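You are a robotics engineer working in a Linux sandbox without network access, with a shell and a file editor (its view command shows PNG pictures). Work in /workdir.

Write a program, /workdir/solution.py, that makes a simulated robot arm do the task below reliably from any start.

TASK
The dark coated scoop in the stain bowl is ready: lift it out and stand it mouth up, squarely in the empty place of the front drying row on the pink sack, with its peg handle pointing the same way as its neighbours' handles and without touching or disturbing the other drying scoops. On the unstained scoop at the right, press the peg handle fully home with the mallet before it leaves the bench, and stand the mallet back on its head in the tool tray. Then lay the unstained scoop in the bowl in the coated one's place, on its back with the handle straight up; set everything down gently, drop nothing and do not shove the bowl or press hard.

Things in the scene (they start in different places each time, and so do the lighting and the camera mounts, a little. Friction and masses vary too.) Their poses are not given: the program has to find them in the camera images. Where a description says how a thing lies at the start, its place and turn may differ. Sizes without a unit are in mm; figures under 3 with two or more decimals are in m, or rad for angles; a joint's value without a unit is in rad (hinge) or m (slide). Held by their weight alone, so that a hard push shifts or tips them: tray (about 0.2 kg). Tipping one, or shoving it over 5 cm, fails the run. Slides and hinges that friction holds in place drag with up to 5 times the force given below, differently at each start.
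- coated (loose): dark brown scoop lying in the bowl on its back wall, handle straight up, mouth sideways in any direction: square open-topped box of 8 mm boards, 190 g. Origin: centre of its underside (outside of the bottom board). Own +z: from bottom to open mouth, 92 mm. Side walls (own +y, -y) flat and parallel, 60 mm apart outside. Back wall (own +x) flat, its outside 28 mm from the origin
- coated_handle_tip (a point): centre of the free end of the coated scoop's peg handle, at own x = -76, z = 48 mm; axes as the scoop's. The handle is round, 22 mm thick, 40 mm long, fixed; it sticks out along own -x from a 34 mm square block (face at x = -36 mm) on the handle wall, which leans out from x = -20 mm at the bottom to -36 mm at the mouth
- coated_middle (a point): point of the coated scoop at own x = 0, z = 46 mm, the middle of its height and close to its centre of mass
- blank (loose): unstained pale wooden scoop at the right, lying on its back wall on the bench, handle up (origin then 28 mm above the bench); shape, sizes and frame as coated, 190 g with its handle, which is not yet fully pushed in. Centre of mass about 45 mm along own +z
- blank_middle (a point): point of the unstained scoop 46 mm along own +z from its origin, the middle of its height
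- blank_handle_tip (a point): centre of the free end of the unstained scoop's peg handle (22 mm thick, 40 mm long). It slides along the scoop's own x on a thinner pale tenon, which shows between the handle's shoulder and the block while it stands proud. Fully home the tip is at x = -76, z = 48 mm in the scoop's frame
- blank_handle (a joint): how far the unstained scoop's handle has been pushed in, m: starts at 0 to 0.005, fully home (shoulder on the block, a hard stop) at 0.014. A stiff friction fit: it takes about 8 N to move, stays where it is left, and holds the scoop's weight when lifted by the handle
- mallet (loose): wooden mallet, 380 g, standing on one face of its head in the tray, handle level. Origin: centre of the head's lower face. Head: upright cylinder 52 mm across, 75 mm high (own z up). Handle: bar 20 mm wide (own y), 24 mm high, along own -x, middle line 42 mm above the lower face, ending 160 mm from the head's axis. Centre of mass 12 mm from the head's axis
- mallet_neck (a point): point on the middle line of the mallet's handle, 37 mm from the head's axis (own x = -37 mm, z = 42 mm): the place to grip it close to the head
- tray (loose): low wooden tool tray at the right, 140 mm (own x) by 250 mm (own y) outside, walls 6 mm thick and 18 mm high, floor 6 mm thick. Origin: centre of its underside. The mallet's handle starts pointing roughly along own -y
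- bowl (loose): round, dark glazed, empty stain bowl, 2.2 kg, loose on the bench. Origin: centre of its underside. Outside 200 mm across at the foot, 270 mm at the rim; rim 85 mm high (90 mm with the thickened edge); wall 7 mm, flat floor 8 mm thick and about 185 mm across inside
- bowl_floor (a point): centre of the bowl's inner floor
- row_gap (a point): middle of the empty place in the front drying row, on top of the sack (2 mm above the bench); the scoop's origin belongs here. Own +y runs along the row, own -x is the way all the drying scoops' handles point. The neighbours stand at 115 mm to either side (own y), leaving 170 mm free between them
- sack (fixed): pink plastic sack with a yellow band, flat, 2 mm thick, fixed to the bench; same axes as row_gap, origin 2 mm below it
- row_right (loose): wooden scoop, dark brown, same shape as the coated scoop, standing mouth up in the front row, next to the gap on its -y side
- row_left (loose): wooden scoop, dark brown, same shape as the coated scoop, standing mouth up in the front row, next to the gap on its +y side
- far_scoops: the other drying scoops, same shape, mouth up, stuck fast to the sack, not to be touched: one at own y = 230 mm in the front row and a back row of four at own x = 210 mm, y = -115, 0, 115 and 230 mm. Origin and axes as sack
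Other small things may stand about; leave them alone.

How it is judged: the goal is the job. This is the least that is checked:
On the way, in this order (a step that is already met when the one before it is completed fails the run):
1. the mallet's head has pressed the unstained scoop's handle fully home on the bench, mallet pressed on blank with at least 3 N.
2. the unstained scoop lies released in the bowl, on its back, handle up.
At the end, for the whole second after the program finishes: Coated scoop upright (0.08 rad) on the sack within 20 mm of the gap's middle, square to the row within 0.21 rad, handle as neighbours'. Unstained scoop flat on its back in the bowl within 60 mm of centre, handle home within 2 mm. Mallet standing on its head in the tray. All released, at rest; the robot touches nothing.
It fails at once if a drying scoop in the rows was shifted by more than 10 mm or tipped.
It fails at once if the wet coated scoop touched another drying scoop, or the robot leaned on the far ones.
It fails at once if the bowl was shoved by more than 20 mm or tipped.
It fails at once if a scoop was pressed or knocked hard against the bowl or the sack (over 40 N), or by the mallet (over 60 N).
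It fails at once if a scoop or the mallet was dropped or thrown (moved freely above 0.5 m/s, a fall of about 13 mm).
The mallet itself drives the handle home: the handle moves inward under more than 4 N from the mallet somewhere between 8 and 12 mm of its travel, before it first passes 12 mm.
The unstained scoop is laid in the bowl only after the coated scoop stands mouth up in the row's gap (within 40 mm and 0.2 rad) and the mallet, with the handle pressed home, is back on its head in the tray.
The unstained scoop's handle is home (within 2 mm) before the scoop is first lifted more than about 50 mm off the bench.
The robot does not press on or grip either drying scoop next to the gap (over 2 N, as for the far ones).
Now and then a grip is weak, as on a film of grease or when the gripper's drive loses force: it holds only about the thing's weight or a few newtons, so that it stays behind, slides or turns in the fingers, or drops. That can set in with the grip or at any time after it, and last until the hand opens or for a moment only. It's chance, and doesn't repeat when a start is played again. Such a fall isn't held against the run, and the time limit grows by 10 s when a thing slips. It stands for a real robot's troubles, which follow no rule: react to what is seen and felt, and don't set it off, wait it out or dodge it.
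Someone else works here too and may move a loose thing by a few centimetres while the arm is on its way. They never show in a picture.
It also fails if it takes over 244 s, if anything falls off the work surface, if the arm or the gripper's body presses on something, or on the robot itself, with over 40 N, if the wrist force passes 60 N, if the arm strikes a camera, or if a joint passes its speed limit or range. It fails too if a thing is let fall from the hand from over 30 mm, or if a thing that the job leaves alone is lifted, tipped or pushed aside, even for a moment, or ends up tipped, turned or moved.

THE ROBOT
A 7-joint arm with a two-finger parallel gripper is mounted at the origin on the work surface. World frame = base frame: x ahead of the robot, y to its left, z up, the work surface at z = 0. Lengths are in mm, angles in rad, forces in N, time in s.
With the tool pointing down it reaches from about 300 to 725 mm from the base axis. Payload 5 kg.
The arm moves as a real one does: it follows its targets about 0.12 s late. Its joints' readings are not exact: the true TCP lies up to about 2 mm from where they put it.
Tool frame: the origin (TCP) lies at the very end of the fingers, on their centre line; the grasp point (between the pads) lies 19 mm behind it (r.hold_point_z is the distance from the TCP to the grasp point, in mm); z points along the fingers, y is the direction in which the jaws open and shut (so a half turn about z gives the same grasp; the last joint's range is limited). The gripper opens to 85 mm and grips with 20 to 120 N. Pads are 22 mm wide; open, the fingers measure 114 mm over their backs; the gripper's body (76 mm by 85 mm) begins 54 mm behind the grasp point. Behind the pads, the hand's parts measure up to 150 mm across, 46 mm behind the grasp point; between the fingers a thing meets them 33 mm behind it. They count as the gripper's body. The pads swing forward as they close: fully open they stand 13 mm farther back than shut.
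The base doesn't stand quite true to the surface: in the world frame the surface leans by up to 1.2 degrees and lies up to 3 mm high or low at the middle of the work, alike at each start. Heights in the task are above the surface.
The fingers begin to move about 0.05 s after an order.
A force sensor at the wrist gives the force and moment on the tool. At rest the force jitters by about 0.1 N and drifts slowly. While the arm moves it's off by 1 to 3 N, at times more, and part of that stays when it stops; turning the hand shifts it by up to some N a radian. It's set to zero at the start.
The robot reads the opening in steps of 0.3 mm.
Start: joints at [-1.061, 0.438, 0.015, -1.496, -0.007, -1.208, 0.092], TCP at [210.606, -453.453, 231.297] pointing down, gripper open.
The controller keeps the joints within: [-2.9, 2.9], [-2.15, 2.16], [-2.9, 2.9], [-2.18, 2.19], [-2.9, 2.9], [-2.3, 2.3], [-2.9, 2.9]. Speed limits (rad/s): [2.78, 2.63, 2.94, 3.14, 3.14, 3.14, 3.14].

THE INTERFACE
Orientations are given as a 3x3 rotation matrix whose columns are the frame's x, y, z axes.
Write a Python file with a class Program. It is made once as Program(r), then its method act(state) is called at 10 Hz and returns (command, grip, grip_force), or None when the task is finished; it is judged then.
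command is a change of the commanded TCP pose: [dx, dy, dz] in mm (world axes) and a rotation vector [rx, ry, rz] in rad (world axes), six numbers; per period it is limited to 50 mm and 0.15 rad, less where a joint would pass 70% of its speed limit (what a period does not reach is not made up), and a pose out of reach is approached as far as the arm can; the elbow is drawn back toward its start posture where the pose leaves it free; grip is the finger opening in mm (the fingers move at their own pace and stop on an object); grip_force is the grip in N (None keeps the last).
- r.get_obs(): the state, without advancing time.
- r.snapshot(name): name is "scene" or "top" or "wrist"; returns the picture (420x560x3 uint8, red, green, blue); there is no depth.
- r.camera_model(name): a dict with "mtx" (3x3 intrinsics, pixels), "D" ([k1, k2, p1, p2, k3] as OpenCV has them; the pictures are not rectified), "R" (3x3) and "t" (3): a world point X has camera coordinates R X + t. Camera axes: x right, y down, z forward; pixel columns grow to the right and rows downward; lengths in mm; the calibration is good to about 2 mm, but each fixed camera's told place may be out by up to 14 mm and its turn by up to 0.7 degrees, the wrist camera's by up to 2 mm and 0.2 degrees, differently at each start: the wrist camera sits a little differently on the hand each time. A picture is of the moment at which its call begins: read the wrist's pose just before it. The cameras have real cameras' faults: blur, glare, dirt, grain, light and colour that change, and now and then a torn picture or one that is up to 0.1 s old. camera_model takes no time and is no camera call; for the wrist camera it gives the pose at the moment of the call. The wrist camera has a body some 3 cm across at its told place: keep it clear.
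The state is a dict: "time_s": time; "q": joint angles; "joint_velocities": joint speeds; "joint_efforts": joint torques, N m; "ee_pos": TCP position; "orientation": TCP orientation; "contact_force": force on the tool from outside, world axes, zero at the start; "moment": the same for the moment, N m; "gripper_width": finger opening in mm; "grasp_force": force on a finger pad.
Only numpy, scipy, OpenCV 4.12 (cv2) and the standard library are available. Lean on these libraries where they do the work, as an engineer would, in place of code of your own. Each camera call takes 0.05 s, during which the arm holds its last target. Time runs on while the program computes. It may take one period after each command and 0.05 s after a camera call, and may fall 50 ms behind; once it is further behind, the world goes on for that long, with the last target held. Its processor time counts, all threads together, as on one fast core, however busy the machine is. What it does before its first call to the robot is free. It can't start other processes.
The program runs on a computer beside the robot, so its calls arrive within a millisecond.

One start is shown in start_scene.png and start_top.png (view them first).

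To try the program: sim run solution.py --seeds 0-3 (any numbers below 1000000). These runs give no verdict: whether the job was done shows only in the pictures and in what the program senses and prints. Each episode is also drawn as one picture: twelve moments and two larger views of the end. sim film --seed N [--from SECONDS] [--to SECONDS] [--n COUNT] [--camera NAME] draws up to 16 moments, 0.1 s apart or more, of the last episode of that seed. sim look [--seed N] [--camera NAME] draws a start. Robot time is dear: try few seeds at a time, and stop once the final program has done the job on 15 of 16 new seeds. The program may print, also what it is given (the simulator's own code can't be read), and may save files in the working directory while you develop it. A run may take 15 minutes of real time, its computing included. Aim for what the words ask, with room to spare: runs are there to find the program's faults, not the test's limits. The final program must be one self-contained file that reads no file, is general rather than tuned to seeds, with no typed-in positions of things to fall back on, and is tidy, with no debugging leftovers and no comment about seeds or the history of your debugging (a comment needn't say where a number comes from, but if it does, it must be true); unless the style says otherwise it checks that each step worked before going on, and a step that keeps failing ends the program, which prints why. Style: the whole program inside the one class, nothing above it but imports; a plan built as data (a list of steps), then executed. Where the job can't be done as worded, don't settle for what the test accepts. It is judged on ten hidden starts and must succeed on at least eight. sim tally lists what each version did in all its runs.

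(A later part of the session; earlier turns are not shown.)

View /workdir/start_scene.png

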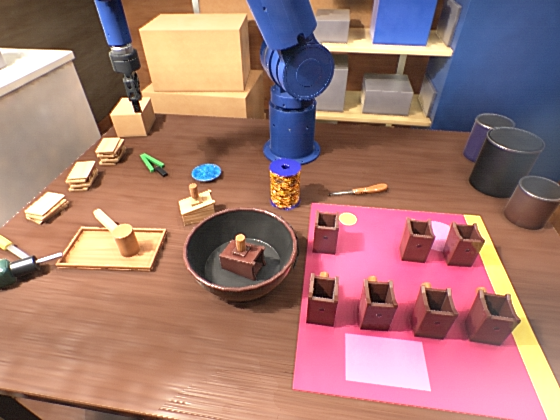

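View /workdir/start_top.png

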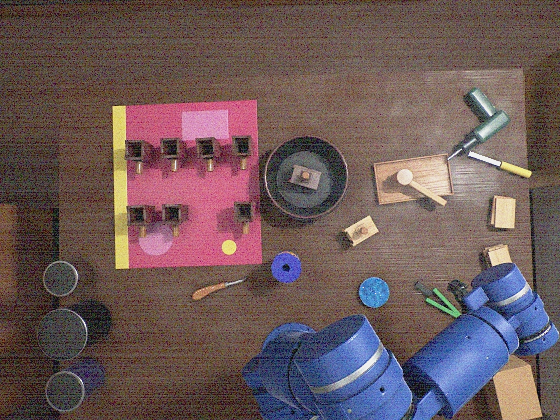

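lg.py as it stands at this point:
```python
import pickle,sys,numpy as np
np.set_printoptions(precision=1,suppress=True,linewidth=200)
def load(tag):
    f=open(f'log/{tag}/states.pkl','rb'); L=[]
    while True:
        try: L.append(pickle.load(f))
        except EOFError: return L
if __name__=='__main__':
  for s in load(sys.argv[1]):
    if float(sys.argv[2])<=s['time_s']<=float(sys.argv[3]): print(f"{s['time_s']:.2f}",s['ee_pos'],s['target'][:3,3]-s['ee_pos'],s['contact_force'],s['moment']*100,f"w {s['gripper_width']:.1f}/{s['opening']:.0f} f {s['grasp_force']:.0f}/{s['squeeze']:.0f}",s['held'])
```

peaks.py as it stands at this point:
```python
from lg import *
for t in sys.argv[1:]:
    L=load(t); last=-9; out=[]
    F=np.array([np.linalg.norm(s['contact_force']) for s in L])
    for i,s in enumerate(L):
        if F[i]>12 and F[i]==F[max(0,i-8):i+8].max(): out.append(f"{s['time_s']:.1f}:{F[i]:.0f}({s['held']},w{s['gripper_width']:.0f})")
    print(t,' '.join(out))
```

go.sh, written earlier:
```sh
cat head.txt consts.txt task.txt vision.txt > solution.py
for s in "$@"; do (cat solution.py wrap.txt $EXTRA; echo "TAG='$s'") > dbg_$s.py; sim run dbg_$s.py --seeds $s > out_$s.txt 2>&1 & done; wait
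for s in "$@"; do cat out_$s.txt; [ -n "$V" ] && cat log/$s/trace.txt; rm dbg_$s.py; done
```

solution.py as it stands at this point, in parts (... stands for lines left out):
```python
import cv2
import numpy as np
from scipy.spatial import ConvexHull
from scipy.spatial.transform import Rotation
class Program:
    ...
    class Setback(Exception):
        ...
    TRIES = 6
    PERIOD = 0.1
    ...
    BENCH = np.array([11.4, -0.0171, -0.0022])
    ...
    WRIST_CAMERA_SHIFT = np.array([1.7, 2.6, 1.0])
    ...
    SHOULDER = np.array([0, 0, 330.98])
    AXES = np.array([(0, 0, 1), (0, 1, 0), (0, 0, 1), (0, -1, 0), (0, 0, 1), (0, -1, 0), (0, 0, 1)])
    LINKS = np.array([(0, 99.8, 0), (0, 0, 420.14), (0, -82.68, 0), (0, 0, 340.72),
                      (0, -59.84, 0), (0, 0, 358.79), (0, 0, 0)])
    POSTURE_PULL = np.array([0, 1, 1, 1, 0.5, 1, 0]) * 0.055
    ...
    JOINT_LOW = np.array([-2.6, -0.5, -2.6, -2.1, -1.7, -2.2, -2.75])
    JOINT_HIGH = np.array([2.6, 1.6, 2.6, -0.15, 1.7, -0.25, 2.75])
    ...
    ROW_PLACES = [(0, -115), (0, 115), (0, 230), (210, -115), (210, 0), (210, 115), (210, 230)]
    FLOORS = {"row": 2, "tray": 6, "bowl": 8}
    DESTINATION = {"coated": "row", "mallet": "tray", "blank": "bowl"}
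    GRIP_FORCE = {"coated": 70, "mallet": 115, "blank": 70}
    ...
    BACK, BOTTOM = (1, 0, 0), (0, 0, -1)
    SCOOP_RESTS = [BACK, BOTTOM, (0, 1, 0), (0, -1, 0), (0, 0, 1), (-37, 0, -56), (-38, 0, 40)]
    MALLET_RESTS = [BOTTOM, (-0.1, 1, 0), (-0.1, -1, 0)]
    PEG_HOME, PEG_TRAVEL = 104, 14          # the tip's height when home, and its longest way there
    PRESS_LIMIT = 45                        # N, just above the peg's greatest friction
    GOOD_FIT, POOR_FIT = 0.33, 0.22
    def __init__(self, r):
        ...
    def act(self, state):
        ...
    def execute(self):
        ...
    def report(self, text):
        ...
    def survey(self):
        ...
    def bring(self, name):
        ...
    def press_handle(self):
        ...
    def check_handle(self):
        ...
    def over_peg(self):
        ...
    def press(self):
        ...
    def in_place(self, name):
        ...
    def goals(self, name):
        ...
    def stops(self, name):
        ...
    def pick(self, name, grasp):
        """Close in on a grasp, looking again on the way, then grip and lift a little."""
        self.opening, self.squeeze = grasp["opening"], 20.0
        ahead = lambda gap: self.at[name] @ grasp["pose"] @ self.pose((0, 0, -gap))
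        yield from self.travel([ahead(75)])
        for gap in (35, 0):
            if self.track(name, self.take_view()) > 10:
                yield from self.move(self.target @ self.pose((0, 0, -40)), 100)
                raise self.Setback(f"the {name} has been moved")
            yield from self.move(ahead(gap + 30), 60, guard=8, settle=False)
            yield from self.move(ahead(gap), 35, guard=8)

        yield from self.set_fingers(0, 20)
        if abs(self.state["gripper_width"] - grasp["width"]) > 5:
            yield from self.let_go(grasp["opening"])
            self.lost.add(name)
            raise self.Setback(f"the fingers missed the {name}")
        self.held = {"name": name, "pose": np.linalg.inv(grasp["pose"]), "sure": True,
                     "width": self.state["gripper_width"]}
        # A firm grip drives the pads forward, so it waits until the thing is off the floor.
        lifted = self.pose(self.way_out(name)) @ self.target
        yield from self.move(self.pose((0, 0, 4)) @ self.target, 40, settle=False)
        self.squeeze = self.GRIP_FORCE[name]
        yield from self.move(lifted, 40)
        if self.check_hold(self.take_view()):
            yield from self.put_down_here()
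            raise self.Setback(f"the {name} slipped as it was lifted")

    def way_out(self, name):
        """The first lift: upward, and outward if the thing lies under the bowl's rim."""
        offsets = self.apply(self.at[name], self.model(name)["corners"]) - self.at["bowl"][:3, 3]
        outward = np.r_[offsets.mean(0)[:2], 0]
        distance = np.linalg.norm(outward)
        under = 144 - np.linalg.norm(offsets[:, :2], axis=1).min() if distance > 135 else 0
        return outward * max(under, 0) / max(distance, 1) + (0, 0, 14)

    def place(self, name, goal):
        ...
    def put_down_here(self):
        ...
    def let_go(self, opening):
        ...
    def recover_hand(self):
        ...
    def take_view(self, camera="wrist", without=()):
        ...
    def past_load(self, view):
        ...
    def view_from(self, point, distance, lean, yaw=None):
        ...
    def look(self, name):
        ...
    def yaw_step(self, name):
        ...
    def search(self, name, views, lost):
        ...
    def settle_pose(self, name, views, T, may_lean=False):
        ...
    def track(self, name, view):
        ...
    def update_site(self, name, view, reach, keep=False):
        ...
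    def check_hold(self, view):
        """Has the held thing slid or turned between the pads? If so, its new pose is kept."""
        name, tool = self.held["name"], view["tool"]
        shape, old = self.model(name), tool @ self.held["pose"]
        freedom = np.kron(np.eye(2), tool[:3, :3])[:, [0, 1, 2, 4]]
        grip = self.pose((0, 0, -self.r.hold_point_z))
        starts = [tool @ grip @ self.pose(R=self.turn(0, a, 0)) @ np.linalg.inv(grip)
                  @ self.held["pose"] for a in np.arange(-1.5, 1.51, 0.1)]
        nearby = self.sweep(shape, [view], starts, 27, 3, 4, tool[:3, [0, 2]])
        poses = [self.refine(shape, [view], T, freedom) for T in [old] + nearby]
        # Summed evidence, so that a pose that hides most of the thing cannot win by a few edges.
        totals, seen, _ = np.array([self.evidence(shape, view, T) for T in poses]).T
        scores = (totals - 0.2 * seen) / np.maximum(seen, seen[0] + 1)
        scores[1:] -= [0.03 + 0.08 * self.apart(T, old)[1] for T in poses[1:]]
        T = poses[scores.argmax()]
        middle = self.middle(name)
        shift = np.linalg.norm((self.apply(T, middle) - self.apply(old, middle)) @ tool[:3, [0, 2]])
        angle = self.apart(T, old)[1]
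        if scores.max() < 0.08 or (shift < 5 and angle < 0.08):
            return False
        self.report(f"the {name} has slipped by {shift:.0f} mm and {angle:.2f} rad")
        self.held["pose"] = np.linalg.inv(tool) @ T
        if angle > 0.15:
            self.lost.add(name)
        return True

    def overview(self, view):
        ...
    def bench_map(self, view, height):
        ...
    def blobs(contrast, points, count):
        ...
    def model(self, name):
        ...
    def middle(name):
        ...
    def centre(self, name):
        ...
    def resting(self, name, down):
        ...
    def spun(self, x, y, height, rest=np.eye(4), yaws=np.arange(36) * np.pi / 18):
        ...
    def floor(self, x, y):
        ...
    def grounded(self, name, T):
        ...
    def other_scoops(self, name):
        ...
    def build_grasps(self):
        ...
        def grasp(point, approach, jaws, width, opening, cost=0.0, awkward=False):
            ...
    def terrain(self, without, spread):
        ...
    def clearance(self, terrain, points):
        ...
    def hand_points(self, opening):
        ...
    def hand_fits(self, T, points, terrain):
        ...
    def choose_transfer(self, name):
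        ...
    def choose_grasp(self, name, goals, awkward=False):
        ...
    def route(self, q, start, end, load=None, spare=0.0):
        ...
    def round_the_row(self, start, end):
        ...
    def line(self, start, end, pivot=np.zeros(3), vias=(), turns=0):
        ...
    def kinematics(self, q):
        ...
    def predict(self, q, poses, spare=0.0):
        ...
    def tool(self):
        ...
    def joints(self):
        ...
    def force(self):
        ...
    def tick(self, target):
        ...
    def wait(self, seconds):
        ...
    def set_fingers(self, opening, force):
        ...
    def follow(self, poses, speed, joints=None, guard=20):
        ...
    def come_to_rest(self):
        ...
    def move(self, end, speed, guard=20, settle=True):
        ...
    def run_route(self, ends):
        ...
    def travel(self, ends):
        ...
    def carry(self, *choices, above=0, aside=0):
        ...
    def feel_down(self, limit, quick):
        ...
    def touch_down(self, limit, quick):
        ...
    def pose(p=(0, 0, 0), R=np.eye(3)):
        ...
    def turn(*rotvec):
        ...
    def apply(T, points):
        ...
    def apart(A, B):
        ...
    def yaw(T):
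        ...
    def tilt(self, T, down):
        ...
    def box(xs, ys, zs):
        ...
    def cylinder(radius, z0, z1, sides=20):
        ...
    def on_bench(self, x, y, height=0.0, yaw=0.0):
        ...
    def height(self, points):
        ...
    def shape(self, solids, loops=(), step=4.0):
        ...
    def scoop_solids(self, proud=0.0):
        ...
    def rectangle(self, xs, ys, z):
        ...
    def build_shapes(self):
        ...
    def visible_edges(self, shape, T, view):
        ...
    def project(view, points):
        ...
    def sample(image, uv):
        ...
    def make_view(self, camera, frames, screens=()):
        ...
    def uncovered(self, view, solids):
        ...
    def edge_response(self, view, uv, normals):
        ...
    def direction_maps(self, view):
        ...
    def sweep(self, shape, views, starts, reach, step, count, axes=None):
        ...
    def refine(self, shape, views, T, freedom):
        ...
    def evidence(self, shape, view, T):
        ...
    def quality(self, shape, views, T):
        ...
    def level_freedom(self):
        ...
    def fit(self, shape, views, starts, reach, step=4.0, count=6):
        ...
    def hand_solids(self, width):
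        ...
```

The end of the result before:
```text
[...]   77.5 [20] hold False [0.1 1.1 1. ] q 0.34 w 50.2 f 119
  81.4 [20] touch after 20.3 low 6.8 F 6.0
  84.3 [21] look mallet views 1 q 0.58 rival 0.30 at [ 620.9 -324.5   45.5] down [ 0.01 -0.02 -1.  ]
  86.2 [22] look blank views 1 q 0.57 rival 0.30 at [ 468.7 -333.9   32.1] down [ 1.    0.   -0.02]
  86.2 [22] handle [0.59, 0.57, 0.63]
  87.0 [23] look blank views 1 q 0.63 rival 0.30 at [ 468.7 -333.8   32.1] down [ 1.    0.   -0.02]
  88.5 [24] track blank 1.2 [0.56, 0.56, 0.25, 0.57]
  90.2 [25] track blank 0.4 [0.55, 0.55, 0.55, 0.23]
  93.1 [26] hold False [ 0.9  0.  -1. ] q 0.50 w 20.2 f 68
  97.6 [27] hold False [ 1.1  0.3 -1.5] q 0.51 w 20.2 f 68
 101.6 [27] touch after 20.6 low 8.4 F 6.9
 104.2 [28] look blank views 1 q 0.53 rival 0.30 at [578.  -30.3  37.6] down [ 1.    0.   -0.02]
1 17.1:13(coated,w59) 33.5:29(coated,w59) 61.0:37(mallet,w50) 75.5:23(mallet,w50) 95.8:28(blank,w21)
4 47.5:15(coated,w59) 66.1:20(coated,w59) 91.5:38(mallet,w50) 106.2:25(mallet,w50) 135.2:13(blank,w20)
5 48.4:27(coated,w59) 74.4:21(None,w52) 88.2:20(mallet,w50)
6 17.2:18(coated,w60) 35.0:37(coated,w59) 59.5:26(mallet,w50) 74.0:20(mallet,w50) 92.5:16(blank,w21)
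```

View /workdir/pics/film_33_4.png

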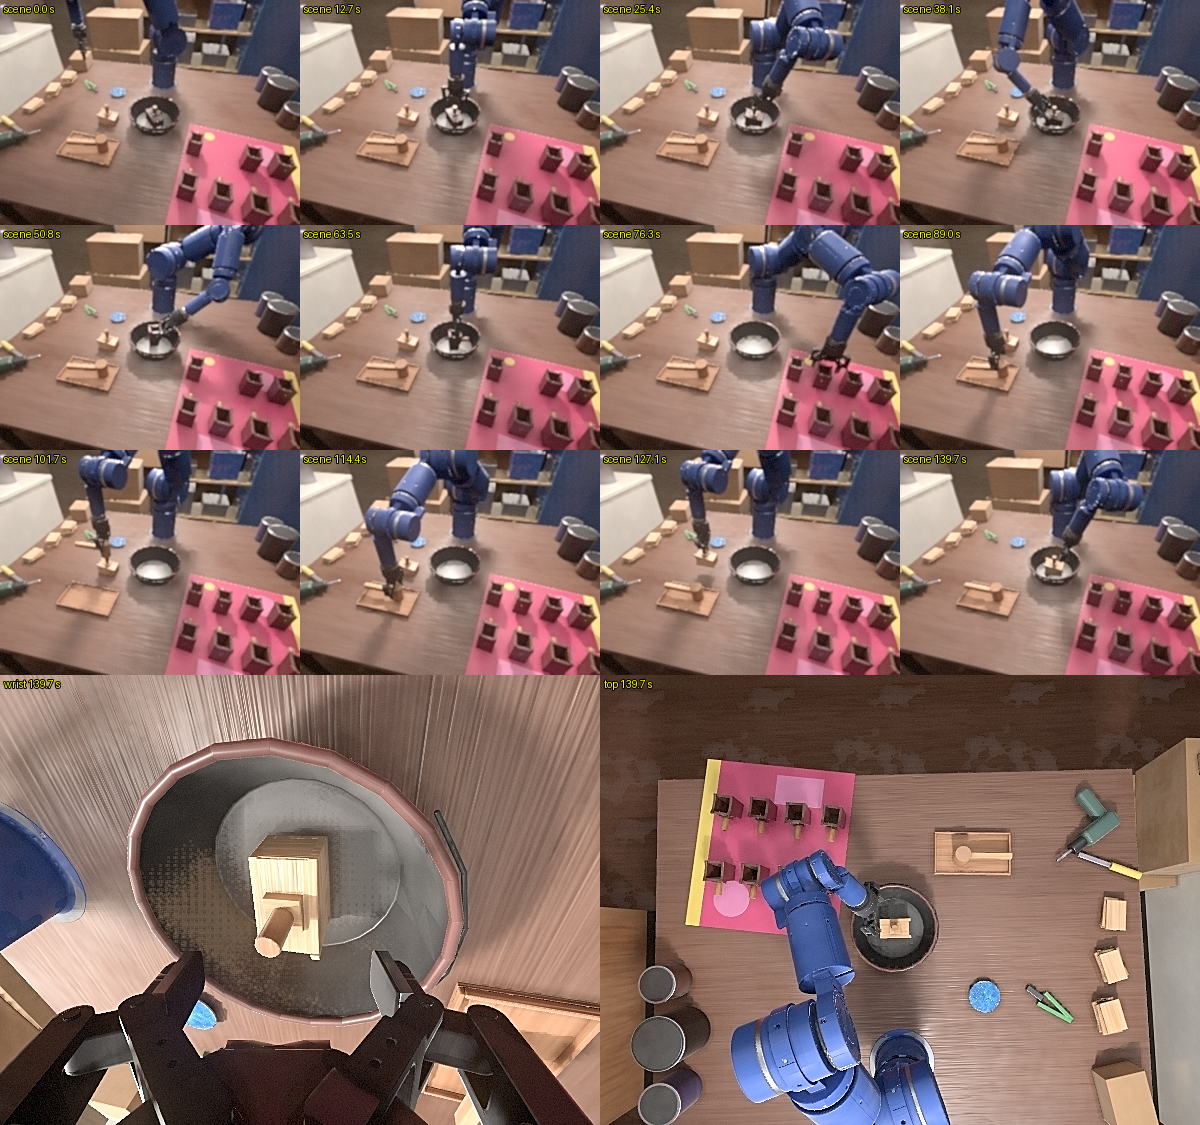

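```bash
cd /workdir; python3 lg.py 6 34.3 35.6; echo;  python3 lg.py 5 74.1 75.2; echo; python3 lg.py 4 33 34.2; echo; python3 lg.py 1 95.2 96.2;echo; python3 lg.py 4 134.6 135.6
```

```text
34.38 [579.9 -30.2  62. ] [ 0.1  0.3 -0.2] [ 0.5 -0.1 -0. ] [-0.  -4.6 -1.4] w 79.4/0 f 0/20 None
34.48 [579.9 -30.2  62. ] [ 0.1  0.3 -0.2] [ 0.6 -0.   0. ] [-0.8 -2.4 -0.6] w 65.9/0 f 0/20 None
34.58 [580.  -30.2  62.1] [-0.1  0.3 -0.3] [-0.3  0.9 19.2] [ 10.2 -14.2  -0.3] w 59.7/0 f 23/20 None
34.67 [580.  -30.2  62.1] [-0.1  0.3 -0.3] [-0.3  0.7 17.1] [ 11.1 -18.    0.2] w 59.7/0 f 23/20 None
34.77 [580.  -30.2  62.1] [-0.1  0.4  1.7] [-0.4  0.7 16.9] [ 11.5 -18.6  -0.4] w 59.7/0 f 23/20 coated
34.88 [580.  -30.2  62.1] [-0.1  0.3  3.7] [-0.4  0.8 17. ] [ 10.8 -17.6  -0.1] w 59.7/0 f 23/20 coated
34.98 [580.1 -30.3  62.3] [-0.2  0.4  5.3] [-1.4  1.8 36.9] [23.7  2.2 -0.9] w 59.4/0 f 72/70 coated
35.08 [580.  -30.2  62.4] [-0.1  0.3  8.4] [ 1.6  0.1 -0.6] [  0.  -22.3   0. ] w 59.1/0 f 75/70 coated
35.17 [577.2 -30.5  63.7] [ 2.7  0.6 10.5] [ 0.8  0.3 -2.5] [-0.7 -2.  -0.2] w 59.1/0 f 75/70 coated
35.27 [576.5 -30.8  67.9] [3.5 0.9 7.9] [-0.8 -0.2 -2.4] [-0.9  1.7  0.5] w 59.1/0 f 75/70 coated
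35.38 [579.  -30.9  73.4] [0.9 1.  2.4] [ 1.2 -0.5 -2. ] [-0.1 -4.9 -0.2] w 59.1/0 f 75/70 coated
35.48 [580.2 -31.   76. ] [-0.3  1.1 -0.2] [ 0.6 -0.1 -2.1] [ 0.4 -5.5  0.5] w 59.1/0 f 75/70 coated
35.58 [580.  -31.   76.2] [-0.   1.2 -0.4] [ 0.4 -0.2 -2.6] [-1.4 -2.1 -0.4] w 59.1/0 f 75/70 coated

74.10 [ 515.3 -387.4   41.1] [ 1.3 -0.8  0.6] [ 0.4 -0.7 -0.1] [-6.8 -3.6  5.1] w 85.0/85 f 0/20 None
74.20 [ 516.  -388.    41.4] [ 0.6 -0.2  0.3] [ 0.7 -1.4  0. ] [-8.  -3.9  5. ] w 79.4/0 f 0/20 None
74.30 [ 516.5 -388.3   41.8] [ 0.2  0.1 -0.1] [ 0.5 -1.4  0.2] [-8.1 -4.1  5.2] w 65.9/0 f 0/20 None
74.40 [ 516.6 -388.4   42. ] [ 0.1  0.2 -0.3] [-3.2  1.  20.9] [29.1 29.4  1.6] w 51.6/0 f 22/20 None
74.50 [ 516.8 -388.5   42.2] [-0.1  0.3 -0.5] [ 0.2 -1.1 -3.6] [-3.1 -2.3  4.3] w 51.6/0 f 22/20 None
74.60 [ 516.8 -388.4   42.3] [-0.2  0.2  1.4] [ 0.2 -1.2 -3.3] [-1.7 -1.3  3.9] w 51.6/0 f 22/20 mallet
74.70 [ 517.5 -388.7   42.8] [-0.8  0.5  3. ] [ 0.1 -1.3 -3.8] [-3.  -2.8  4. ] w 51.6/0 f 22/20 mallet
74.80 [ 518.2 -389.    43.3] [-1.6  0.8  4.1] [ 1.4 -1.6 -3.8] [ -8.6 -13.1   4.4] w 50.2/0 f 119/115 mallet
74.90 [ 516.7 -388.1   43.8] [ 0.  -0.1  7. ] [ 0.5 -0.9 -3.3] [-2.7 -1.4  4.5] w 50.2/0 f 119/115 mallet
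75.00 [ 515.7 -387.5   45.7] [ 0.9 -0.7  8.3] [ 0.7 -0.3 -3.8] [ 0.2 -1.1  2.8] w 50.2/0 f 119/115 mallet
75.10 [ 516.3 -388.    50.7] [ 0.4 -0.2  5. ] [-0.  -0.5 -2.2] [-3.2 -2.2  2.4] w 50.2/0 f 119/115 mallet
75.20 [ 517.2 -388.7   55.2] [-0.5  0.5  0.5] [ 0.8 -1.3 -3.7] [-2.9 -2.9  4.4] w 50.2/0 f 119/115 mallet

33.08 [436.6   1.   45. ] [ 0.2  0.1 -0.4] [ 0.4 -1.6  9.2] [31.5 -3.8 10.7] w 59.7/0 f 22/20 None
33.17 [436.6   1.   45. ] [ 0.2  0.1 -0.4] [ 1.4 -1.2 10.1] [ 46.5 -23.7   1.3] w 59.7/0 f 22/20 None
33.27 [436.5   1.   44.9] [0.3 0.1 1.7] [2.2 0.1 1.8] [-23.  -29.6 -11.8] w 59.7/0 f 22/20 coated
33.38 [436.3   0.9  44.8] [0.4 0.2 3.8] [2.  0.4 1.1] [-27.3 -26.   -9.6] w 59.9/0 f 14/20 coated
33.48 [436.1   0.9  44.9] [0.6 0.2 5.4] [ 1.5  0.2 -1.3] [-55.1 -16.2  -8.1] w 59.9/0 f 13/70 coated
33.58 [435.1   1.6  47.3] [ 1.6 -0.5  6.3] [ 1.1  0.8 -1.6] [-53.3 -10.3  -3. ] w 59.9/0 f 12/70 coated
33.67 [435.2   1.5  51.5] [ 1.5 -0.4  5.5] [ 2.   0.7 -1.9] [-71.8  -4.3  -0.2] w 58.9/0 f 79/70 coated
33.77 [435.7   1.2  55.9] [ 1.1 -0.1  2.7] [ 2.4  1.  -1.4] [-71.   -5.6  -0.8] w 58.9/0 f 79/70 coated
33.88 [435.9   1.   58.5] [0.8 0.1 0.1] [ 1.6  0.6 -2.2] [-70.3  -3.5   0.1] w 58.9/0 f 79/70 coated
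33.98 [436.6   0.7  59.2] [ 0.1  0.4 -0.6] [ 1.3  0.3 -1.9] [-72.6  -4.3  -0.4] w 58.9/0 f 79/70 coated
34.08 [437.    0.6  59.4] [-0.3  0.5 -0.8] [ 1.5  0.3 -2.3] [-70.4  -5.5  -0.7] w 58.9/0 f 79/70 coated

95.21 [ 466.6 -369.5   72.5] [-0.2  0.   0.1] [0.2 1.7 0.3] [ 1.  -2.5  2.7] w 39.4/0 f 0/20 None
95.31 [ 466.7 -369.5   72.4] [-0.2  0.   0.2] [ 2.5 -2.2  2.6] [-62.7 -46.    3.4] w 24.3/0 f 2/20 None
95.41 [ 466.7 -369.6   72.4] [-0.2  0.1  0.1] [-0.   4.3 10.8] [43.8 -3.7  2.1] w 21.3/0 f 21/20 None
95.51 [ 466.7 -369.7   72.4] [-0.2  0.2  0.1] [-0.9  5.2 13.2] [66.7 16.3  1.8] w 21.3/0 f 21/20 None
95.61 [ 466.7 -369.7   72.4] [-0.3  0.2  2.1] [-3.1  6.5 16.5] [90.9 58.9  1.7] w 21.3/0 f 21/20 blank
95.71 [ 466.8 -369.7   72.4] [-0.3  0.2  4.1] [-3.3  6.8 18.6] [94.2 65.9  2. ] w 21.3/0 f 22/20 blank
95.81 [ 466.9 -369.8   72.5] [-0.4  0.3  5.8] [-3.8  7.3 26.5] [107.2  80.   -0.9] w 20.5/0 f 67/70 blank
95.91 [ 467.  -369.7   72.9] [-0.5  0.2  8.7] [ 0.8  1.  -2.1] [-0.3 -8.2  1.3] w 20.5/0 f 68/70 blank
96.01 [ 464.8 -368.1   74.9] [ 1.6 -1.4 10. ] [ 0.7  1.9 -2.8] [ 1.5 -0.8  2.3] w 20.5/0 f 68/70 blank
96.11 [ 464.2 -367.7   79.4] [ 2.3 -1.8  7.1] [-0.2  2.  -2. ] [4.3 0.9 2.9] w 20.5/0 f 68/70 blank

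134.68 [435.   13.7  81.7] [-0.2  0.3 -0.9] [ 1.4  0.3 -1.6] [ 1.4 -5.4  2.1] w 20.2/0 f 68/70 blank
134.78 [435.   13.7  81.4] [-0.3  0.3 -0.9] [ 1.5  0.3 -1.7] [ 1.  -6.2  0.9] w 20.2/0 f 68/70 blank
134.88 [435.1  13.7  81.2] [-0.3  0.3 -0.9] [ 1.7  0.6 -1.6] [ 0.8 -5.8  2.9] w 20.2/0 f 68/70 blank
134.97 [435.1  13.7  80.9] [-0.4  0.3 -0.9] [ 1.4  0.5 -1.9] [ 1.8 -7.1  1.4] w 20.2/0 f 68/70 blank
135.07 [434.9  13.6  80.5] [-0.2  0.4 -0.9] [ 1.8  1.4 12.2] [ 25.1 -18.5  -0. ] w 20.2/0 f 70/70 blank
135.18 [434.9  13.6  80.5] [-0.2  0.4 -0.2] [ 1.7  3.  12.3] [ 50.5 -12.1   0. ] w 20.2/0 f 70/70 blank
135.28 [434.9  13.5  80.6] [-0.2  0.4  0.1] [2.8 2.2 7.8] [ 39.5 -35.   -1.6] w 20.2/0 f 70/70 blank
135.38 [434.8  13.6  80.6] [-0.1  0.4  0.3] [3.1 0.8 5.2] [ 12.8 -48.2   0.9] w 20.2/0 f 69/70 blank
135.47 [434.7  13.5  80.6] [0.1 0.4 0.3] [1.6 0.5 0.6] [ 2.4 -6.   1.7] w 26.2/43 f 0/20 None
135.57 [434.6  13.5  80.6] [0.1 0.4 0.3] [1.3 0.6 0. ] [ 2.1 -5.   2. ] w 41.0/43 f 0/20 None
```

```bash
cd /workdir; python3 - <<'E'
s=open('task.txt').read()
def between(s,a,b,new):
    i=s.index(a); j=s.index(b,i); return s[:i]+new+s[j:]
s=between(s,"        yield from self.set_fingers(0, 20)\n","    def way_out(",'''        # Closing drives the pads forward, so the hand eases up as they close, and the grip is
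        # made firm only when the thing is off the floor.
        gripped = self.target
        yield from self.set_fingers(grasp["width"] + 6, 20)
        for _ in range(5):
            self.opening -= 2
            yield from self.tick(self.pose((0, 0, 0.4)) @ self.target)
        yield from self.set_fingers(0, 20)
        if abs(self.state["gripper_width"] - grasp["width"]) > 5:
            yield from self.let_go(grasp["opening"])
            self.lost.add(name)
            raise self.Setback(f"the fingers missed the {name}")
        self.held = {"name": name, "pose": np.linalg.inv(grasp["pose"]), "sure": True,
                     "width": self.state["gripper_width"]}
        lifted = self.pose(self.way_out(name)) @ gripped
        yield from self.tick(self.pose((0, 0, 6)) @ gripped)
        for _ in range(8):
            if self.tool()[2, 3] < gripped[2, 3] + 2.5:
                yield from self.wait(self.PERIOD)
        self.squeeze = self.GRIP_FORCE[name]
        yield from self.move(lifted, 40)
        if self.check_hold(self.take_view()):
            yield from self.put_down_here()
            raise self.Setback(f"the {name} slipped as it was lifted")

''')
s=s.replace("(shift < 5 and angle < 0.08)","(shift < 6 and angle < 0.08)")
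open('task.txt','w').write(s)
E
cat > inject.txt <<'E'

Dbg = Program
class Program(Dbg):
    # opens the jaws for a moment, once, at the n-th grip, dt seconds into it
    def act(s, st):
        out = super().act(st)
        s.ng = getattr(s, 'ng', {}); 
        if s.held and s.held is not getattr(s, 'hh', None):
            s.hh = s.held; s.t0 = st['time_s']; s.ng[s.held['name']] = s.ng.get(s.held['name'], 0) + 1
        for name, n, dt in FAULT[TAG]:
            if out and s.held and s.held['name'] == name and s.ng[name] == n and dt <= st['time_s'] - s.t0 < dt + 0.45:
                s.say('INJECT'); return out[0], s.held['width'] + 8, out[2]
        return out
FAULT = {'1': [('coated', 1, 3.0), ('mallet', 1, 2.6)], '6': [('coated', 2, 3.5), ('blank', 1, 3.0)], '11': [('coated', 1, 2.3), ('mallet', 1, 3.6)]}
E
EXTRA=inject.txt bash go.sh 1 6 11; python3 peaks.py 1 6 11
```

```text
seed 1: ran (110.92 s, 12.88 s of it while the program computed)
  peaks (forces smoothed over 0.04 s; joint_speed as a share of its limit): {'wrist_N': 38.23, 'joint_speed': 0.47}
  printed:
       6.0 s  done: survey the bench
      51.0 s  done: stand the coated scoop in the gap
      68.4 s  setback (press the handle with the mallet): the mallet slipped out of the fingers
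      78.0 s  setback (press the handle with the mallet): no way to take the mallet as it lies
      85.5 s  setback (press the handle with the mallet): no way to take the mallet as it lies
      94.4 s  setback (press the handle with the mallet): no way to take the mallet as it lies
     101.7 s  setback (press the handle with the mallet): no way to take the mallet as it lies
     109.3 s  giving up, could not press the handle with the mallet: no way to take the mallet as it lies
seed 1 drawn, picture: /workdir/pics/film_38_1.png
1 run
seed 6: ran (146.72 s, 17.62 s of it while the program computed)
  peaks (forces smoothed over 0.04 s; joint_speed as a share of its limit): {'wrist_N': 24.12, 'joint_speed': 0.47}
  printed:
       5.5 s  done: survey the bench
      39.8 s  setback (stand the coated scoop in the gap): the coated slipped out of the fingers
      63.7 s  done: stand the coated scoop in the gap
      90.5 s  the peg went in 10.4 mm and stopped at 27 N
      91.4 s  done: press the handle with the mallet
     100.8 s  done: stand the mallet in the tray
     102.8 s  done: see that the handle is home
     112.9 s  setback (lay the unstained scoop in the bowl): the blank slipped out of the fingers
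     118.9 s  setback (lay the unstained scoop in the bowl): no way to take the blank as it lies
     125.2 s  setback (lay the unstained scoop in the bowl): no way to take the blank as it lies
     131.4 s  setback (lay the unstained scoop in the bowl): no way to take the blank as it lies
     138.5 s  setback (lay the unstained scoop in the bowl): no way to take the blank as it lies
     144.3 s  giving up, could not lay the unstained scoop in the bowl: no way to take the blank as it lies
seed 6 drawn, picture: /workdir/pics/film_37_6.png
1 run
seed 11: ran (151.71 s, 14.11 s of it while the program computed)
  peaks (forces smoothed over 0.04 s; joint_speed as a share of its limit): {'wrist_N': 14.01, 'joint_speed': 0.48}
  printed:
       5.7 s  done: survey the bench
      18.9 s  setback (stand the coated scoop in the gap): the coated slipped out of the fingers
      79.8 s  done: stand the coated scoop in the gap
      96.8 s  setback (press the handle with the mallet): the mallet slipped out of the fingers
     109.0 s  setback (press the handle with the mallet): no way to take the mallet as it lies
     120.1 s  setback (press the handle with the mallet): no way to take the mallet as it lies
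     130.1 s  setback (press the handle with the mallet): no way to take the mallet as it lies
     140.3 s  setback (press the handle with the mallet): no way to take the mallet as it lies
     150.1 s  giving up, could not press the handle with the mallet: no way to take the mallet as it lies
seed 11 drawn, picture: /workdir/pics/film_39_11.png
1 run
1 22.9:38(coated,w57)
6 35.3:15(None,w60) 52.0:17(None,w60) 90.4:24(mallet,w50)
11 40.7:14(coated,w20) 57.6:13(coated,w59)
```

```bash
cd /workdir; for s in 1 6 11; do echo == $s; grep -v "done\|site" log/$s/trace.txt | uniq -f2 | cut -c1-130; done; python3 lg.py 1 19.5 23.5 | cut -c1-140
```

```text
== 1
   8.9 [2] look coated views 1 q 0.58 rival 0.34 at [633.8   9.6  36.5] down [ 1.    0.02 -0.01] err [325.01   2.29]
   8.9 [2] pick coated w60 40
  12.7 [3] track coated 3.1 [0.52, 0.52, 0.29, 0.51]
  14.9 [4] track coated 0.3 [0.53, 0.52, 0.45, 0.41]
  18.7 [5] hold False [-0.7 -1.9  3.4] q 0.57 w 59.1 f 79
  21.1 [5] INJECT
  22.1 [6] hold False [-0.2 -0.5 -1.1] q 0.07 w 57.2 f 72
  22.6 [6] touch after 1.8 low 31.5 F 7.0
  28.9 [9] look coated views 3 q 0.61 rival 0.35 at [625.   40.3  58. ] down [-0.55  0.02 -0.84] err [359.88   1.55]
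  28.9 [9] pick coated w60 90
  32.5 [10] track coated 2.0 [0.49, 0.49, 0.38, 0.3]
  34.3 [11] track coated 0.7 [0.46, 0.46, 0.2, 0.21]
  38.0 [12] hold False [ 1.  -1.6 -0. ] q 0.28 w 59.1 f 79
  43.5 [13] hold False [ 1.2 -1.5 -0.3] q 0.40 w 59.1 f 79
  46.8 [13] touch after 19.8 low 3.1 F 5.2
  51.0 [14] look coated views 1 q 0.51 rival 0.36 at [571.8 370.5  48.8] down [ 0.02 -0.   -1.  ] err [1.24 0.  ]
  55.6 [15] look blank views 1 q 0.54 rival 0.44 at [ 465.3 -371.8   32.3] down [ 1.   -0.02  0.01]
  58.1 [16] look mallet views 1 q 0.51 rival 0.21 at [ 623.1 -237.5   45.3] down [ 0.   -0.02 -1.  ]
  58.1 [16] pick mallet w52 90
  60.6 [17] track mallet 2.0 [0.55, 0.55, 0.33, 0.33]
  62.3 [18] track mallet 0.1 [0.48, 0.49, 0.32, 0.35]
  66.0 [19] hold False [ 1.8 -1.9  0.6] q 0.37 w 50.0 f 119
  67.7 [19] INJECT
  68.4 [19] setback (press the handle with the mallet): the mallet slipped out of the fingers
  71.8 [20] look blank views 1 q 0.53 rival 0.38 at [ 459.5 -370.4   32.4] down [ 1.   -0.02  0.  ]
  75.9 [22] look mallet views 2 q 0.53 rival 0.47 at [ 558.5 -351.4   34.6] down [-0.09 -1.    0.02]
  78.0 [23] look mallet views 1 q 0.55 rival 0.37 at [ 559.6 -356.7   34.5] down [-0.09 -1.    0.01]
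  78.0 [23] setback (press the handle with the mallet): no way to take the mallet as it lies
  79.3 [24] look blank views 1 q 0.52 rival 0.38 at [ 459.5 -370.6   32.4] down [ 1.   -0.02  0.  ]
  83.1 [26] look mallet views 2 q 0.54 rival 0.48 at [ 558.9 -352.5   37.5] down [-0.13 -0.99  0.11]
  85.5 [27] look mallet views 1 q 0.56 rival 0.38 at [ 561.7 -351.6   34.5] down [-0.09 -1.    0.01]
  85.5 [27] setback (press the handle with the mallet): no way to take the mallet as it lies
  86.8 [28] look blank views 1 q 0.52 rival 0.37 at [ 459.4 -370.5   32.4] down [ 1.   -0.02  0.  ]
  92.6 [31] look mallet views 3 q 0.52 rival 0.49 at [ 559.4 -351.8   34.5] down [-0.09 -1.    0.02]
  94.4 [32] look mallet views 1 q 0.56 rival 0.37 at [ 562.1 -351.2   34.5] down [-0.09 -1.    0.01]
  94.4 [32] setback (press the handle with the mallet): no way to take the mallet as it lies
  95.6 [33] look blank views 1 q 0.52 rival 0.37 at [ 459.4 -370.4   32.4] down [ 1.   -0.02  0.  ]
  99.3 [35] look mallet views 2 q 0.58 rival 0.46 at [ 559.3 -352.    41.4] down [-0.13 -0.99  0.11]
 101.7 [36] look mallet views 1 q 0.51 rival 0.37 at [ 560.3 -355.5   34.5] down [-0.09 -1.    0.02]
 101.7 [36] setback (press the handle with the mallet): no way to take the mallet as it lies
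 103.0 [37] look blank views 1 q 0.52 rival 0.36 at [ 459.5 -370.5   32.4] down [ 1.   -0.02  0.  ]
 106.8 [39] look mallet views 2 q 0.57 rival 0.45 at [ 559.4 -351.7   41.4] down [-0.13 -0.99  0.12]
 109.3 [40] look mallet views 1 q 0.54 rival 0.37 at [ 562.4 -351.4   34.5] down [-0.09 -1.    0.01]
 109.3 [40] giving up, could not press the handle with the mallet: no way to take the mallet as it lies
== 6
   8.3 [2] look coated views 1 q 0.49 rival 0.27 at [578.  -30.9  37.6] down [ 1.    0.01 -0.02] err [343.81   2.75]
   8.3 [2] pick coated w60 35
  12.5 [3] track coated 4.2 [0.38, 0.38, 0.2, 0.17]
  14.2 [4] track coated 0.7 [0.31, 0.31, 0.15, 0.14]
  18.3 [5] hold False [0.9 0.2 1.9] q 0.31 w 58.9 f 79
  22.1 [6] hold False [1.7 0.5 1.2] q 0.54 w 58.9 f 80
  25.4 [6] touch after 18.5 low 10.8 F 4.5
  29.7 [7] look coated views 1 q 0.55 rival 0.38 at [580.  -35.9  55.6] down [-0.    0.02 -1.  ] err [367.77   1.59]
  29.7 [7] pick coated w60 90
  31.1 [8] track coated 1.0 [0.53, 0.53, 0.22, 0.24]
  32.8 [9] track coated 0.7 [0.58, 0.58, 0.25, 0.18]
  36.5 [10] hold False [-0.9  0.1  0.1] q 0.37 w 59.1 f 79
  39.1 [10] INJECT
  39.8 [10] setback (stand the coated scoop in the gap): the coated slipped out of the fingers
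  45.2 [12] look coated views 2 q 0.41 rival 0.32 at [447.2 161.2  49.4] down [ 0.01  0.01 -1.  ] err [214.24   0.8 ]
  45.2 [12] pick coated w60 90
  48.1 [13] track coated 1.5 [0.38, 0.38, 0.21, 0.2]
  49.8 [14] track coated 0.5 [0.43, 0.43, 0.15, 0.14]
  53.4 [15] hold False [-1.3 -0.1 -0.8] q 0.33 w 59.4 f 80
  57.3 [16] hold False [-1.4 -0.  -1.7] q 0.41 w 59.4 f 80
  60.9 [16] touch after 20.7 low 2.3 F 5.4
  63.7 [17] look coated views 1 q 0.51 rival 0.36 at [576.2 332.4  48.8] down [ 0.02  0.   -1.  ] err [0.76 0.  ]
  66.6 [18] look blank views 1 q 0.56 rival 0.32 at [ 468.6 -334.9   32.1] down [ 1.    0.   -0.02]
  67.9 [19] look mallet views 1 q 0.53 rival 0.29 at [ 620.6 -329.1   45.5] down [ 0.01 -0.01 -1.  ]
  67.9 [19] pick mallet w52 90
  70.8 [20] track mallet 0.8 [0.5, 0.5, 0.35, 0.32]
  73.1 [21] track mallet 1.2 [0.36, 0.36, 0.29, 0.27]
  76.5 [22] hold False [0.  1.  0.9] q 0.30 w 50.2 f 119
  79.7 [23] hold False [ 1.   0.3 -0.8] q 0.41 w 50.2 f 119
  79.7 [23] track blank 0.9 [0.6, 0.6, 0.59, 0.59]
  85.9 [23] touch after 18.0 low 115.0 F 7.5
  90.5 [23] the peg went in 10.4 mm and stopped at 27 N
  91.4 [24] hold False [ 0.6  0.4 -0.6] q 0.34 w 50.2 f 120
  94.0 [25] hold False [-0.   1.1  1. ] q 0.34 w 50.2 f 120
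  97.9 [25] touch after 20.3 low 6.8 F 4.4
 100.8 [26] look mallet views 1 q 0.58 rival 0.31 at [ 620.7 -324.6   45.5] down [ 0.01 -0.02 -1.  ]
 102.8 [27] look blank views 1 q 0.57 rival 0.30 at [ 468.7 -333.9   32.1] down [ 1.    0.   -0.02]
 102.8 [27] handle [0.59, 0.57, 0.64]
 103.3 [28] look blank views 1 q 0.63 rival 0.29 at [ 468.7 -334.    32.1] down [ 1.    0.   -0.02]
 103.3 [28] pick blank w22 -0
 104.8 [29] track blank 1.1 [0.56, 0.56, 0.25, 0.35]
 106.5 [30] track blank 0.5 [0.55, 0.55, 0.55, 0.24]
 110.0 [31] hold False [ 0.7 -0.  -0.8] q 0.51 w 20.2 f 68
 112.2 [31] INJECT
 112.9 [31] setback (lay the unstained scoop in the bowl): the blank slipped out of the fingers
 118.9 [33] look blank views 2 q 0.57 rival 0.41 at [626.   -7.9  38.7] down [0.02 1.   0.  ]
 118.9 [33] setback (lay the unstained scoop in the bowl): no way to take the blank as it lies
 125.2 [35] look blank views 2 q 0.55 rival 0.40 at [625.8  -8.8  38.7] down [0.02 1.   0.  ]
 125.2 [35] setback (lay the unstained scoop in the bowl): no way to take the blank as it lies
 131.4 [37] look blank views 2 q 0.56 rival 0.40 at [625.7  -8.4  38.7] down [0.02 1.   0.  ]
 131.4 [37] setback (lay the unstained scoop in the bowl): no way to take the blank as it lies
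 138.5 [39] look blank views 2 q 0.56 rival 0.38 at [625.8  -8.6  38.7] down [0.02 1.   0.  ]
 138.5 [39] setback (lay the unstained scoop in the bowl): no way to take the blank as it lies
 144.3 [41] look blank views 2 q 0.55 rival 0.39 at [625.8  -8.5  38.7] down [0.02 1.   0.  ]
 144.3 [41] giving up, could not lay the unstained scoop in the bowl: no way to take the blank as it lies
== 11
   8.3 [2] look coated views 1 q 0.51 rival 0.42 at [519.9  17.8  38.5] down [1.   0.02 0.01] err [293.45   1.74]
   8.3 [2] pick coated w60 40
  11.3 [3] track coated 0.5 [0.44, 0.44, 0.29, 0.29]
  13.1 [4] track coated 0.2 [0.36, 0.36, 0.23, 0.24]
  16.7 [5] hold False [0.4 0.2 3.1] q 0.27 w 58.9 f 79
  18.2 [5] INJECT
  18.9 [5] setback (stand the coated scoop in the gap): the coated slipped out of the fingers
  25.8 [7] look coated views 2 q 0.44 rival 0.33 at [539.  -20.4  38.2] down [1.   0.02 0.01] err [327.36   1.75]
  25.8 [7] pick coated w22 -0
  28.5 [8] track coated 0.4 [0.53, 0.53, 0.53, 0.52]
  30.2 [9] track coated 0.2 [0.5, 0.5, 0.5, 0.51]
  33.6 [10] hold False [0.5 0.7 1.2] q 0.41 w 20.2 f 68
  36.5 [11] hold False [1.  0.8 1.1] q 0.46 w 20.2 f 68
  40.4 [11] touch after 20.6 low 8.4 F 9.2
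  42.9 [12] look coated views 1 q 0.52 rival 0.35 at [519.6  16.7  38.5] down [ 1.    0.02 -0.  ] err [283.57   2.01]
  42.9 [12] pick coated w60 40
  45.1 [13] track coated 1.1 [0.42, 0.42, 0.3, 0.21]
  46.8 [14] track coated 1.7 [0.35, 0.35, 0.24, 0.24]
  50.3 [15] hold False [1.8 0.2 0.6] q 0.26 w 59.1 f 79
  53.8 [16] hold False [1.8 0.5 1.8] q 0.54 w 59.1 f 79
  57.4 [16] touch after 19.4 low 8.7 F 6.6
  61.6 [17] look coated views 1 q 0.65 rival 0.46 at [521.   14.   56.5] down [ 0.    0.02 -1.  ] err [329.99   1.12]
  61.6 [17] pick coated w60 90
  63.2 [18] track coated 0.5 [0.55, 0.55, 0.3, 0.25]
  64.9 [19] track coated 0.1 [0.56, 0.56, 0.24, 0.24]
  68.5 [20] hold False [-0.4 -0.   1.4] q 0.46 w 59.1 f 79
  73.5 [21] hold False [-0.7  0.3  2.3] q 0.44 w 59.1 f 79
  77.1 [21] touch after 20.7 low 2.4 F 5.4
  79.8 [22] look coated views 1 q 0.53 rival 0.35 at [549.6 342.7  49.3] down [ 0.02  0.   -1.  ] err [0.12 0.  ]
  82.3 [23] look blank views 1 q 0.44 rival 0.34 at [ 426.  -205.    32.6] down [1.   0.   0.02]
  83.5 [24] look mallet views 1 q 0.62 rival 0.38 at [ 538.4 -202.2   46.6] down [ 0.   -0.02 -1.  ]
  83.5 [24] pick mallet w52 90
  86.9 [25] track mallet 2.8 [0.59, 0.59, 0.29, 0.36]
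  89.2 [26] track mallet 0.5 [0.5, 0.5, 0.4, 0.38]
  93.2 [27] hold False [0.7 0.3 0. ] q 0.40 w 50.2 f 119
  96.2 [28] hold False [-0.7  1.   2.4] q 0.26 w 50.2 f 119
  96.2 [28] track blank 1.1 [0.65, 0.65, 0.39, 0.65]
  96.2 [28] INJECT
  96.8 [28] setback (press the handle with the mallet): the mallet slipped out of the fingers
 102.2 [30] look blank views 2 q 0.45 rival 0.34 at [ 434.4 -191.4   32.4] down [ 1.   -0.    0.02]
 106.5 [32] look mallet views 2 q 0.67 rival 0.50 at [ 383.7 -301.4   31.4] down [-0.1   0.99 -0.02]
 109.0 [33] look mallet views 1 q 0.54 rival 0.34 at [ 382.7 -301.9   31.5] down [-0.1   0.99 -0.02]
 109.0 [33] setback (press the handle with the mallet): no way to take the mallet as it lies
 112.4 [35] look blank views 2 q 0.44 rival 0.35 at [ 433.5 -191.6   32.4] down [ 1.   -0.    0.02]
 117.1 [37] look mallet views 2 q 0.66 rival 0.52 at [ 383.5 -301.5   31.4] down [-0.1   0.99 -0.02]
 120.1 [38] look mallet views 1 q 0.56 rival 0.34 at [ 382.6 -301.9   31.5] down [-0.1   0.99 -0.02]
 120.1 [38] setback (press the handle with the mallet): no way to take the mallet as it lies
 123.1 [40] look blank views 2 q 0.44 rival 0.35 at [ 433.5 -191.5   32.4] down [ 1.   -0.    0.02]
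 127.5 [42] look mallet views 2 q 0.66 rival 0.52 at [ 383.7 -301.2   31.4] down [-0.1   0.99 -0.02]
 130.1 [43] look mallet views 1 q 0.57 rival 0.35 at [ 382.8 -301.8   31.4] down [-0.1   0.99 -0.02]
 130.1 [43] setback (press the handle with the mallet): no way to take the mallet as it lies
 133.1 [45] look blank views 2 q 0.44 rival 0.35 at [ 433.5 -191.7   32.4] down [ 1.   -0.    0.02]
 137.5 [47] look mallet views 2 q 0.66 rival 0.52 at [ 383.8 -301.    31.4] down [-0.1   0.99 -0.02]
 140.3 [48] look mallet views 1 q 0.60 rival 0.34 at [ 382.6 -302.    31.5] down [-0.1   0.99 -0.02]
 140.3 [48] setback (press the handle with the mallet): no way to take the mallet as it lies
 143.3 [50] look blank views 2 q 0.44 rival 0.36 at [ 433.6 -191.6   32.4] down [ 1.   -0.    0.02]
 147.6 [52] look mallet views 2 q 0.68 rival 0.53 at [ 383.3 -301.4   31.4] down [-0.1   0.99 -0.02]
 150.1 [53] look mallet views 1 q 0.59 rival 0.35 at [ 382.4 -301.9   31.5] down [-0.1   0.99 -0.02]
 150.1 [53] giving up, could not press the handle with the mallet: no way to take the mallet as it lies
19.55 [631.   -7.7  69.4] [-2.4  1.1  0.1] [ 0.1  0.7 -1.9] [-67.8   6.9  -2.2] w 59.1/0 f 79/70 coated
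19.65 [630.1  -7.5  70. ] [-1.3  1.5  4.1] [-2.   0.4 -2.1] [-73.2  16.1   3.9] w 59.1/0 f 79/70 coated
19.75 [629.3  -7.2  73.5] [-0.2  2.1  6.4] [-1.1 -0.8 -1.9] [-65.9  16.4   4. ] w 59.1/0 f 79/70 coated
19.85 [629.6  -6.8  79.7] [-0.2  2.8  5.3] [-1.   0.8 -2.6] [-54.4  18.1   1.6] w 59.1/0 f 79/70 coated
19.95 [630.   -5.4  87. ] [-0.2  2.6  2.5] [-0.7  1.3 -2. ] [-41.9  17.9   3.6] w 59.1/0 f 79/70 coated
20.05 [630.5  -3.6  92.8] [-0.4  2.   0.4] [-1.9  1.8 -1.8] [-30.1  19.9   3.4] w 59.1/0 f 79/70 coated
20.15 [630.6  -1.8  96.9] [-0.2  1.6 -0.8] [-1.9  2.1 -0.9] [-19.2  23.    3.4] w 59.1/0 f 79/70 coated
20.25 [630.8  -0.  101. ] [-0.1  1.4 -2.5] [-0.1  2.9 -1.9] [-7.4 24.   1.9] w 59.1/0 f 79/70 coated
20.35 [632.5   1.9 108. ] [-1.5  1.1 -7.3] [-0.   1.6 -1.7] [ 4.1 20.4  1.9] w 59.1/0 f 79/70 coated
20.45 [631.3   3.8 110.1] [ 0.1  0.9 -7.9] [ 0.   2.3 -3.9] [14.1 29.5  0.3] w 59.1/0 f 79/70 coated
20.55 [631.8   6.5 109.8] [ 0.1 -0.  -7.2] [-0.9  1.6 -2. ] [27.8 24.   2.6] w 59.1/0 f 79/70 coated
20.65 [632.    8.6 109.8] [ 0.3 -0.3 -7.6] [-1.5  1.8 -2.9] [38.3 27.4  1.4] w 59.1/0 f 79/70 coated
20.75 [632.6  10.7 109.3] [ 0.2 -0.7 -8.4] [-1.3  1.9 -3.4] [48.7 27.8  1.3] w 59.1/0 f 79/70 coated
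20.85 [632.9  12.7 107.8] [ 0.4 -0.9 -9.1] [-1.5  1.1 -2.8] [57.8 26.7  0.5] w 59.1/0 f 79/70 coated
20.95 [633.7  15.2 105.1] [ 0.  -2.  -8.6] [-1.2  1.1 -3.7] [69.7 25.1  1.7] w 59.1/0 f 79/70 coated
21.05 [634.   17.7 100.9] [-0.1 -3.6 -5.7] [-0.8  2.2 -3.3] [80.9 25.5  1.7] w 59.1/0 f 79/70 coated
21.15 [634.   18.8  97.5] [ 0.1 -4.3 -3. ] [-0.8  2.6 -2.4] [55.9 14.8  0.5] w 64.8/0 f 0/70 coated
21.25 [634.6  18.4  96.5] [-0.5 -3.9 -4.5] [-0.5  2.6 -1.5] [60.8 10.5  7.6] w 67.8/0 f 0/70 coated
21.35 [634.9  16.5  96.2] [-0.8 -1.9 -6.7] [-1.3  1.8 -1. ] [51.6 15.1 -0.1] w 67.8/0 f 0/70 coated
21.45 [635.3  15.5  96.1] [-1.2 -1.  -6.6] [-0.9  1.8 -0.6] [53.9 15.5  0.8] w 67.8/0 f 0/70 coated
21.55 [635.4  13.9  95.7] [-1.3  0.6 -6.2] [-1.2  2.2 -0.5] [53.3 14.5  0.9] w 67.8/0 f 0/70 coated
21.65 [635.2  13.8  93.6] [-1.1  0.7 -4.1] [ 0.1  2.2 -0.2] [48.3  3.1 10. ] w 61.8/0 f 0/70 coated
21.75 [635.   13.4  93.3] [-0.9  1.2 -3.8] [-2.1  3.5 16. ] [-123.5  -18.1   -7.5] w 57.5/0 f 72/70 coated
21.85 [635.2  12.9  93.3] [-1.1  1.6 -3.8] [-2.5  3.5 15.9] [-119.7   -4.6  -16.2] w 57.2/0 f 72/70 coated
21.95 [635.3  12.7  93.3] [-1.2  1.8 -3.8] [-3.3  3.7 17.8] [-146.6   -1.8  -21.9] w 57.2/0 f 72/70 coated
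22.05 [635.5  12.6  93.3] [-1.3  1.9 -3.7] [-3.7  3.6 21.1] [-183.9   -4.4  -31.1] w 57.2/0 f 72/70 coated
22.15 [635.6  12.5  93.2] [-1.5  2.  -3.7] [-4.4  4.  23.6] [-212.8   -4.3  -37.3] w 57.2/0 f 72/70 coated
22.48 [635.7  12.2  93.2] [-1.6  2.3 -4.6] [-5.3  3.7 24.7] [-226.4   10.8  -50.1] w 57.2/0 f 72/70 coated
22.57 [635.9  12.3  93.1] [-1.8  2.2 -5.4] [-8.6  3.7 30.6] [-305.3   49.9  -93.4] w 57.2/0 f 73/70 coated
22.68 [636.1  12.1  93.1] [-2.   2.4 -4.7] [-7.4  3.8 33.3] [-325.4   18.5  -73.6] w 57.2/0 f 74/70 coated
22.77 [636.2  11.9  93.1] [-2.1  2.6 -4.5] [-7.3  4.  34.9] [-342.7   11.4  -73.1] w 57.2/0 f 74/70 coated
22.88 [636.3  11.7  93.1] [-2.2  2.8 -4.3] [-7.6  4.2 36.6] [-361.2    5.4  -73.9] w 57.2/0 f 74/70 coated
22.98 [636.1  12.2  92. ] [-1.9  2.3 -3.1] [-0.1  2.1  0.4] [50.2 10.6  5.2] w 63.2/82 f 0/20 None
23.07 [635.3  13.8  89.6] [-1.2  0.7 -0.8] [-1.   2.8 -1. ] [55.6 13.9  2.1] w 77.0/82 f 0/20 None
23.18 [633.5  13.5  87.7] [0.6 1.  1.1] [-0.4  1.8 -1.2] [55.3 15.1  0.6] w 81.5/82 f 0/20 None
23.27 [632.6  13.   87.8] [1.5 1.5 1.1] [-1.   2.  -0.9] [53.7 14.2 -0.9] w 81.5/82 f 0/20 None
23.38 [633.2  13.4  89.2] [0.3 3.1 1.4] [-1.2  1.4 -0.7] [52.1 13.8  1. ] w 81.5/82 f 0/20 None
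23.48 [633.9  15.2  90.4] [-1.4  5.4  3.7] [-0.5  1.5 -1.2] [53.2 14.7  0.3] w 81.5/82 f 0/20 None
```

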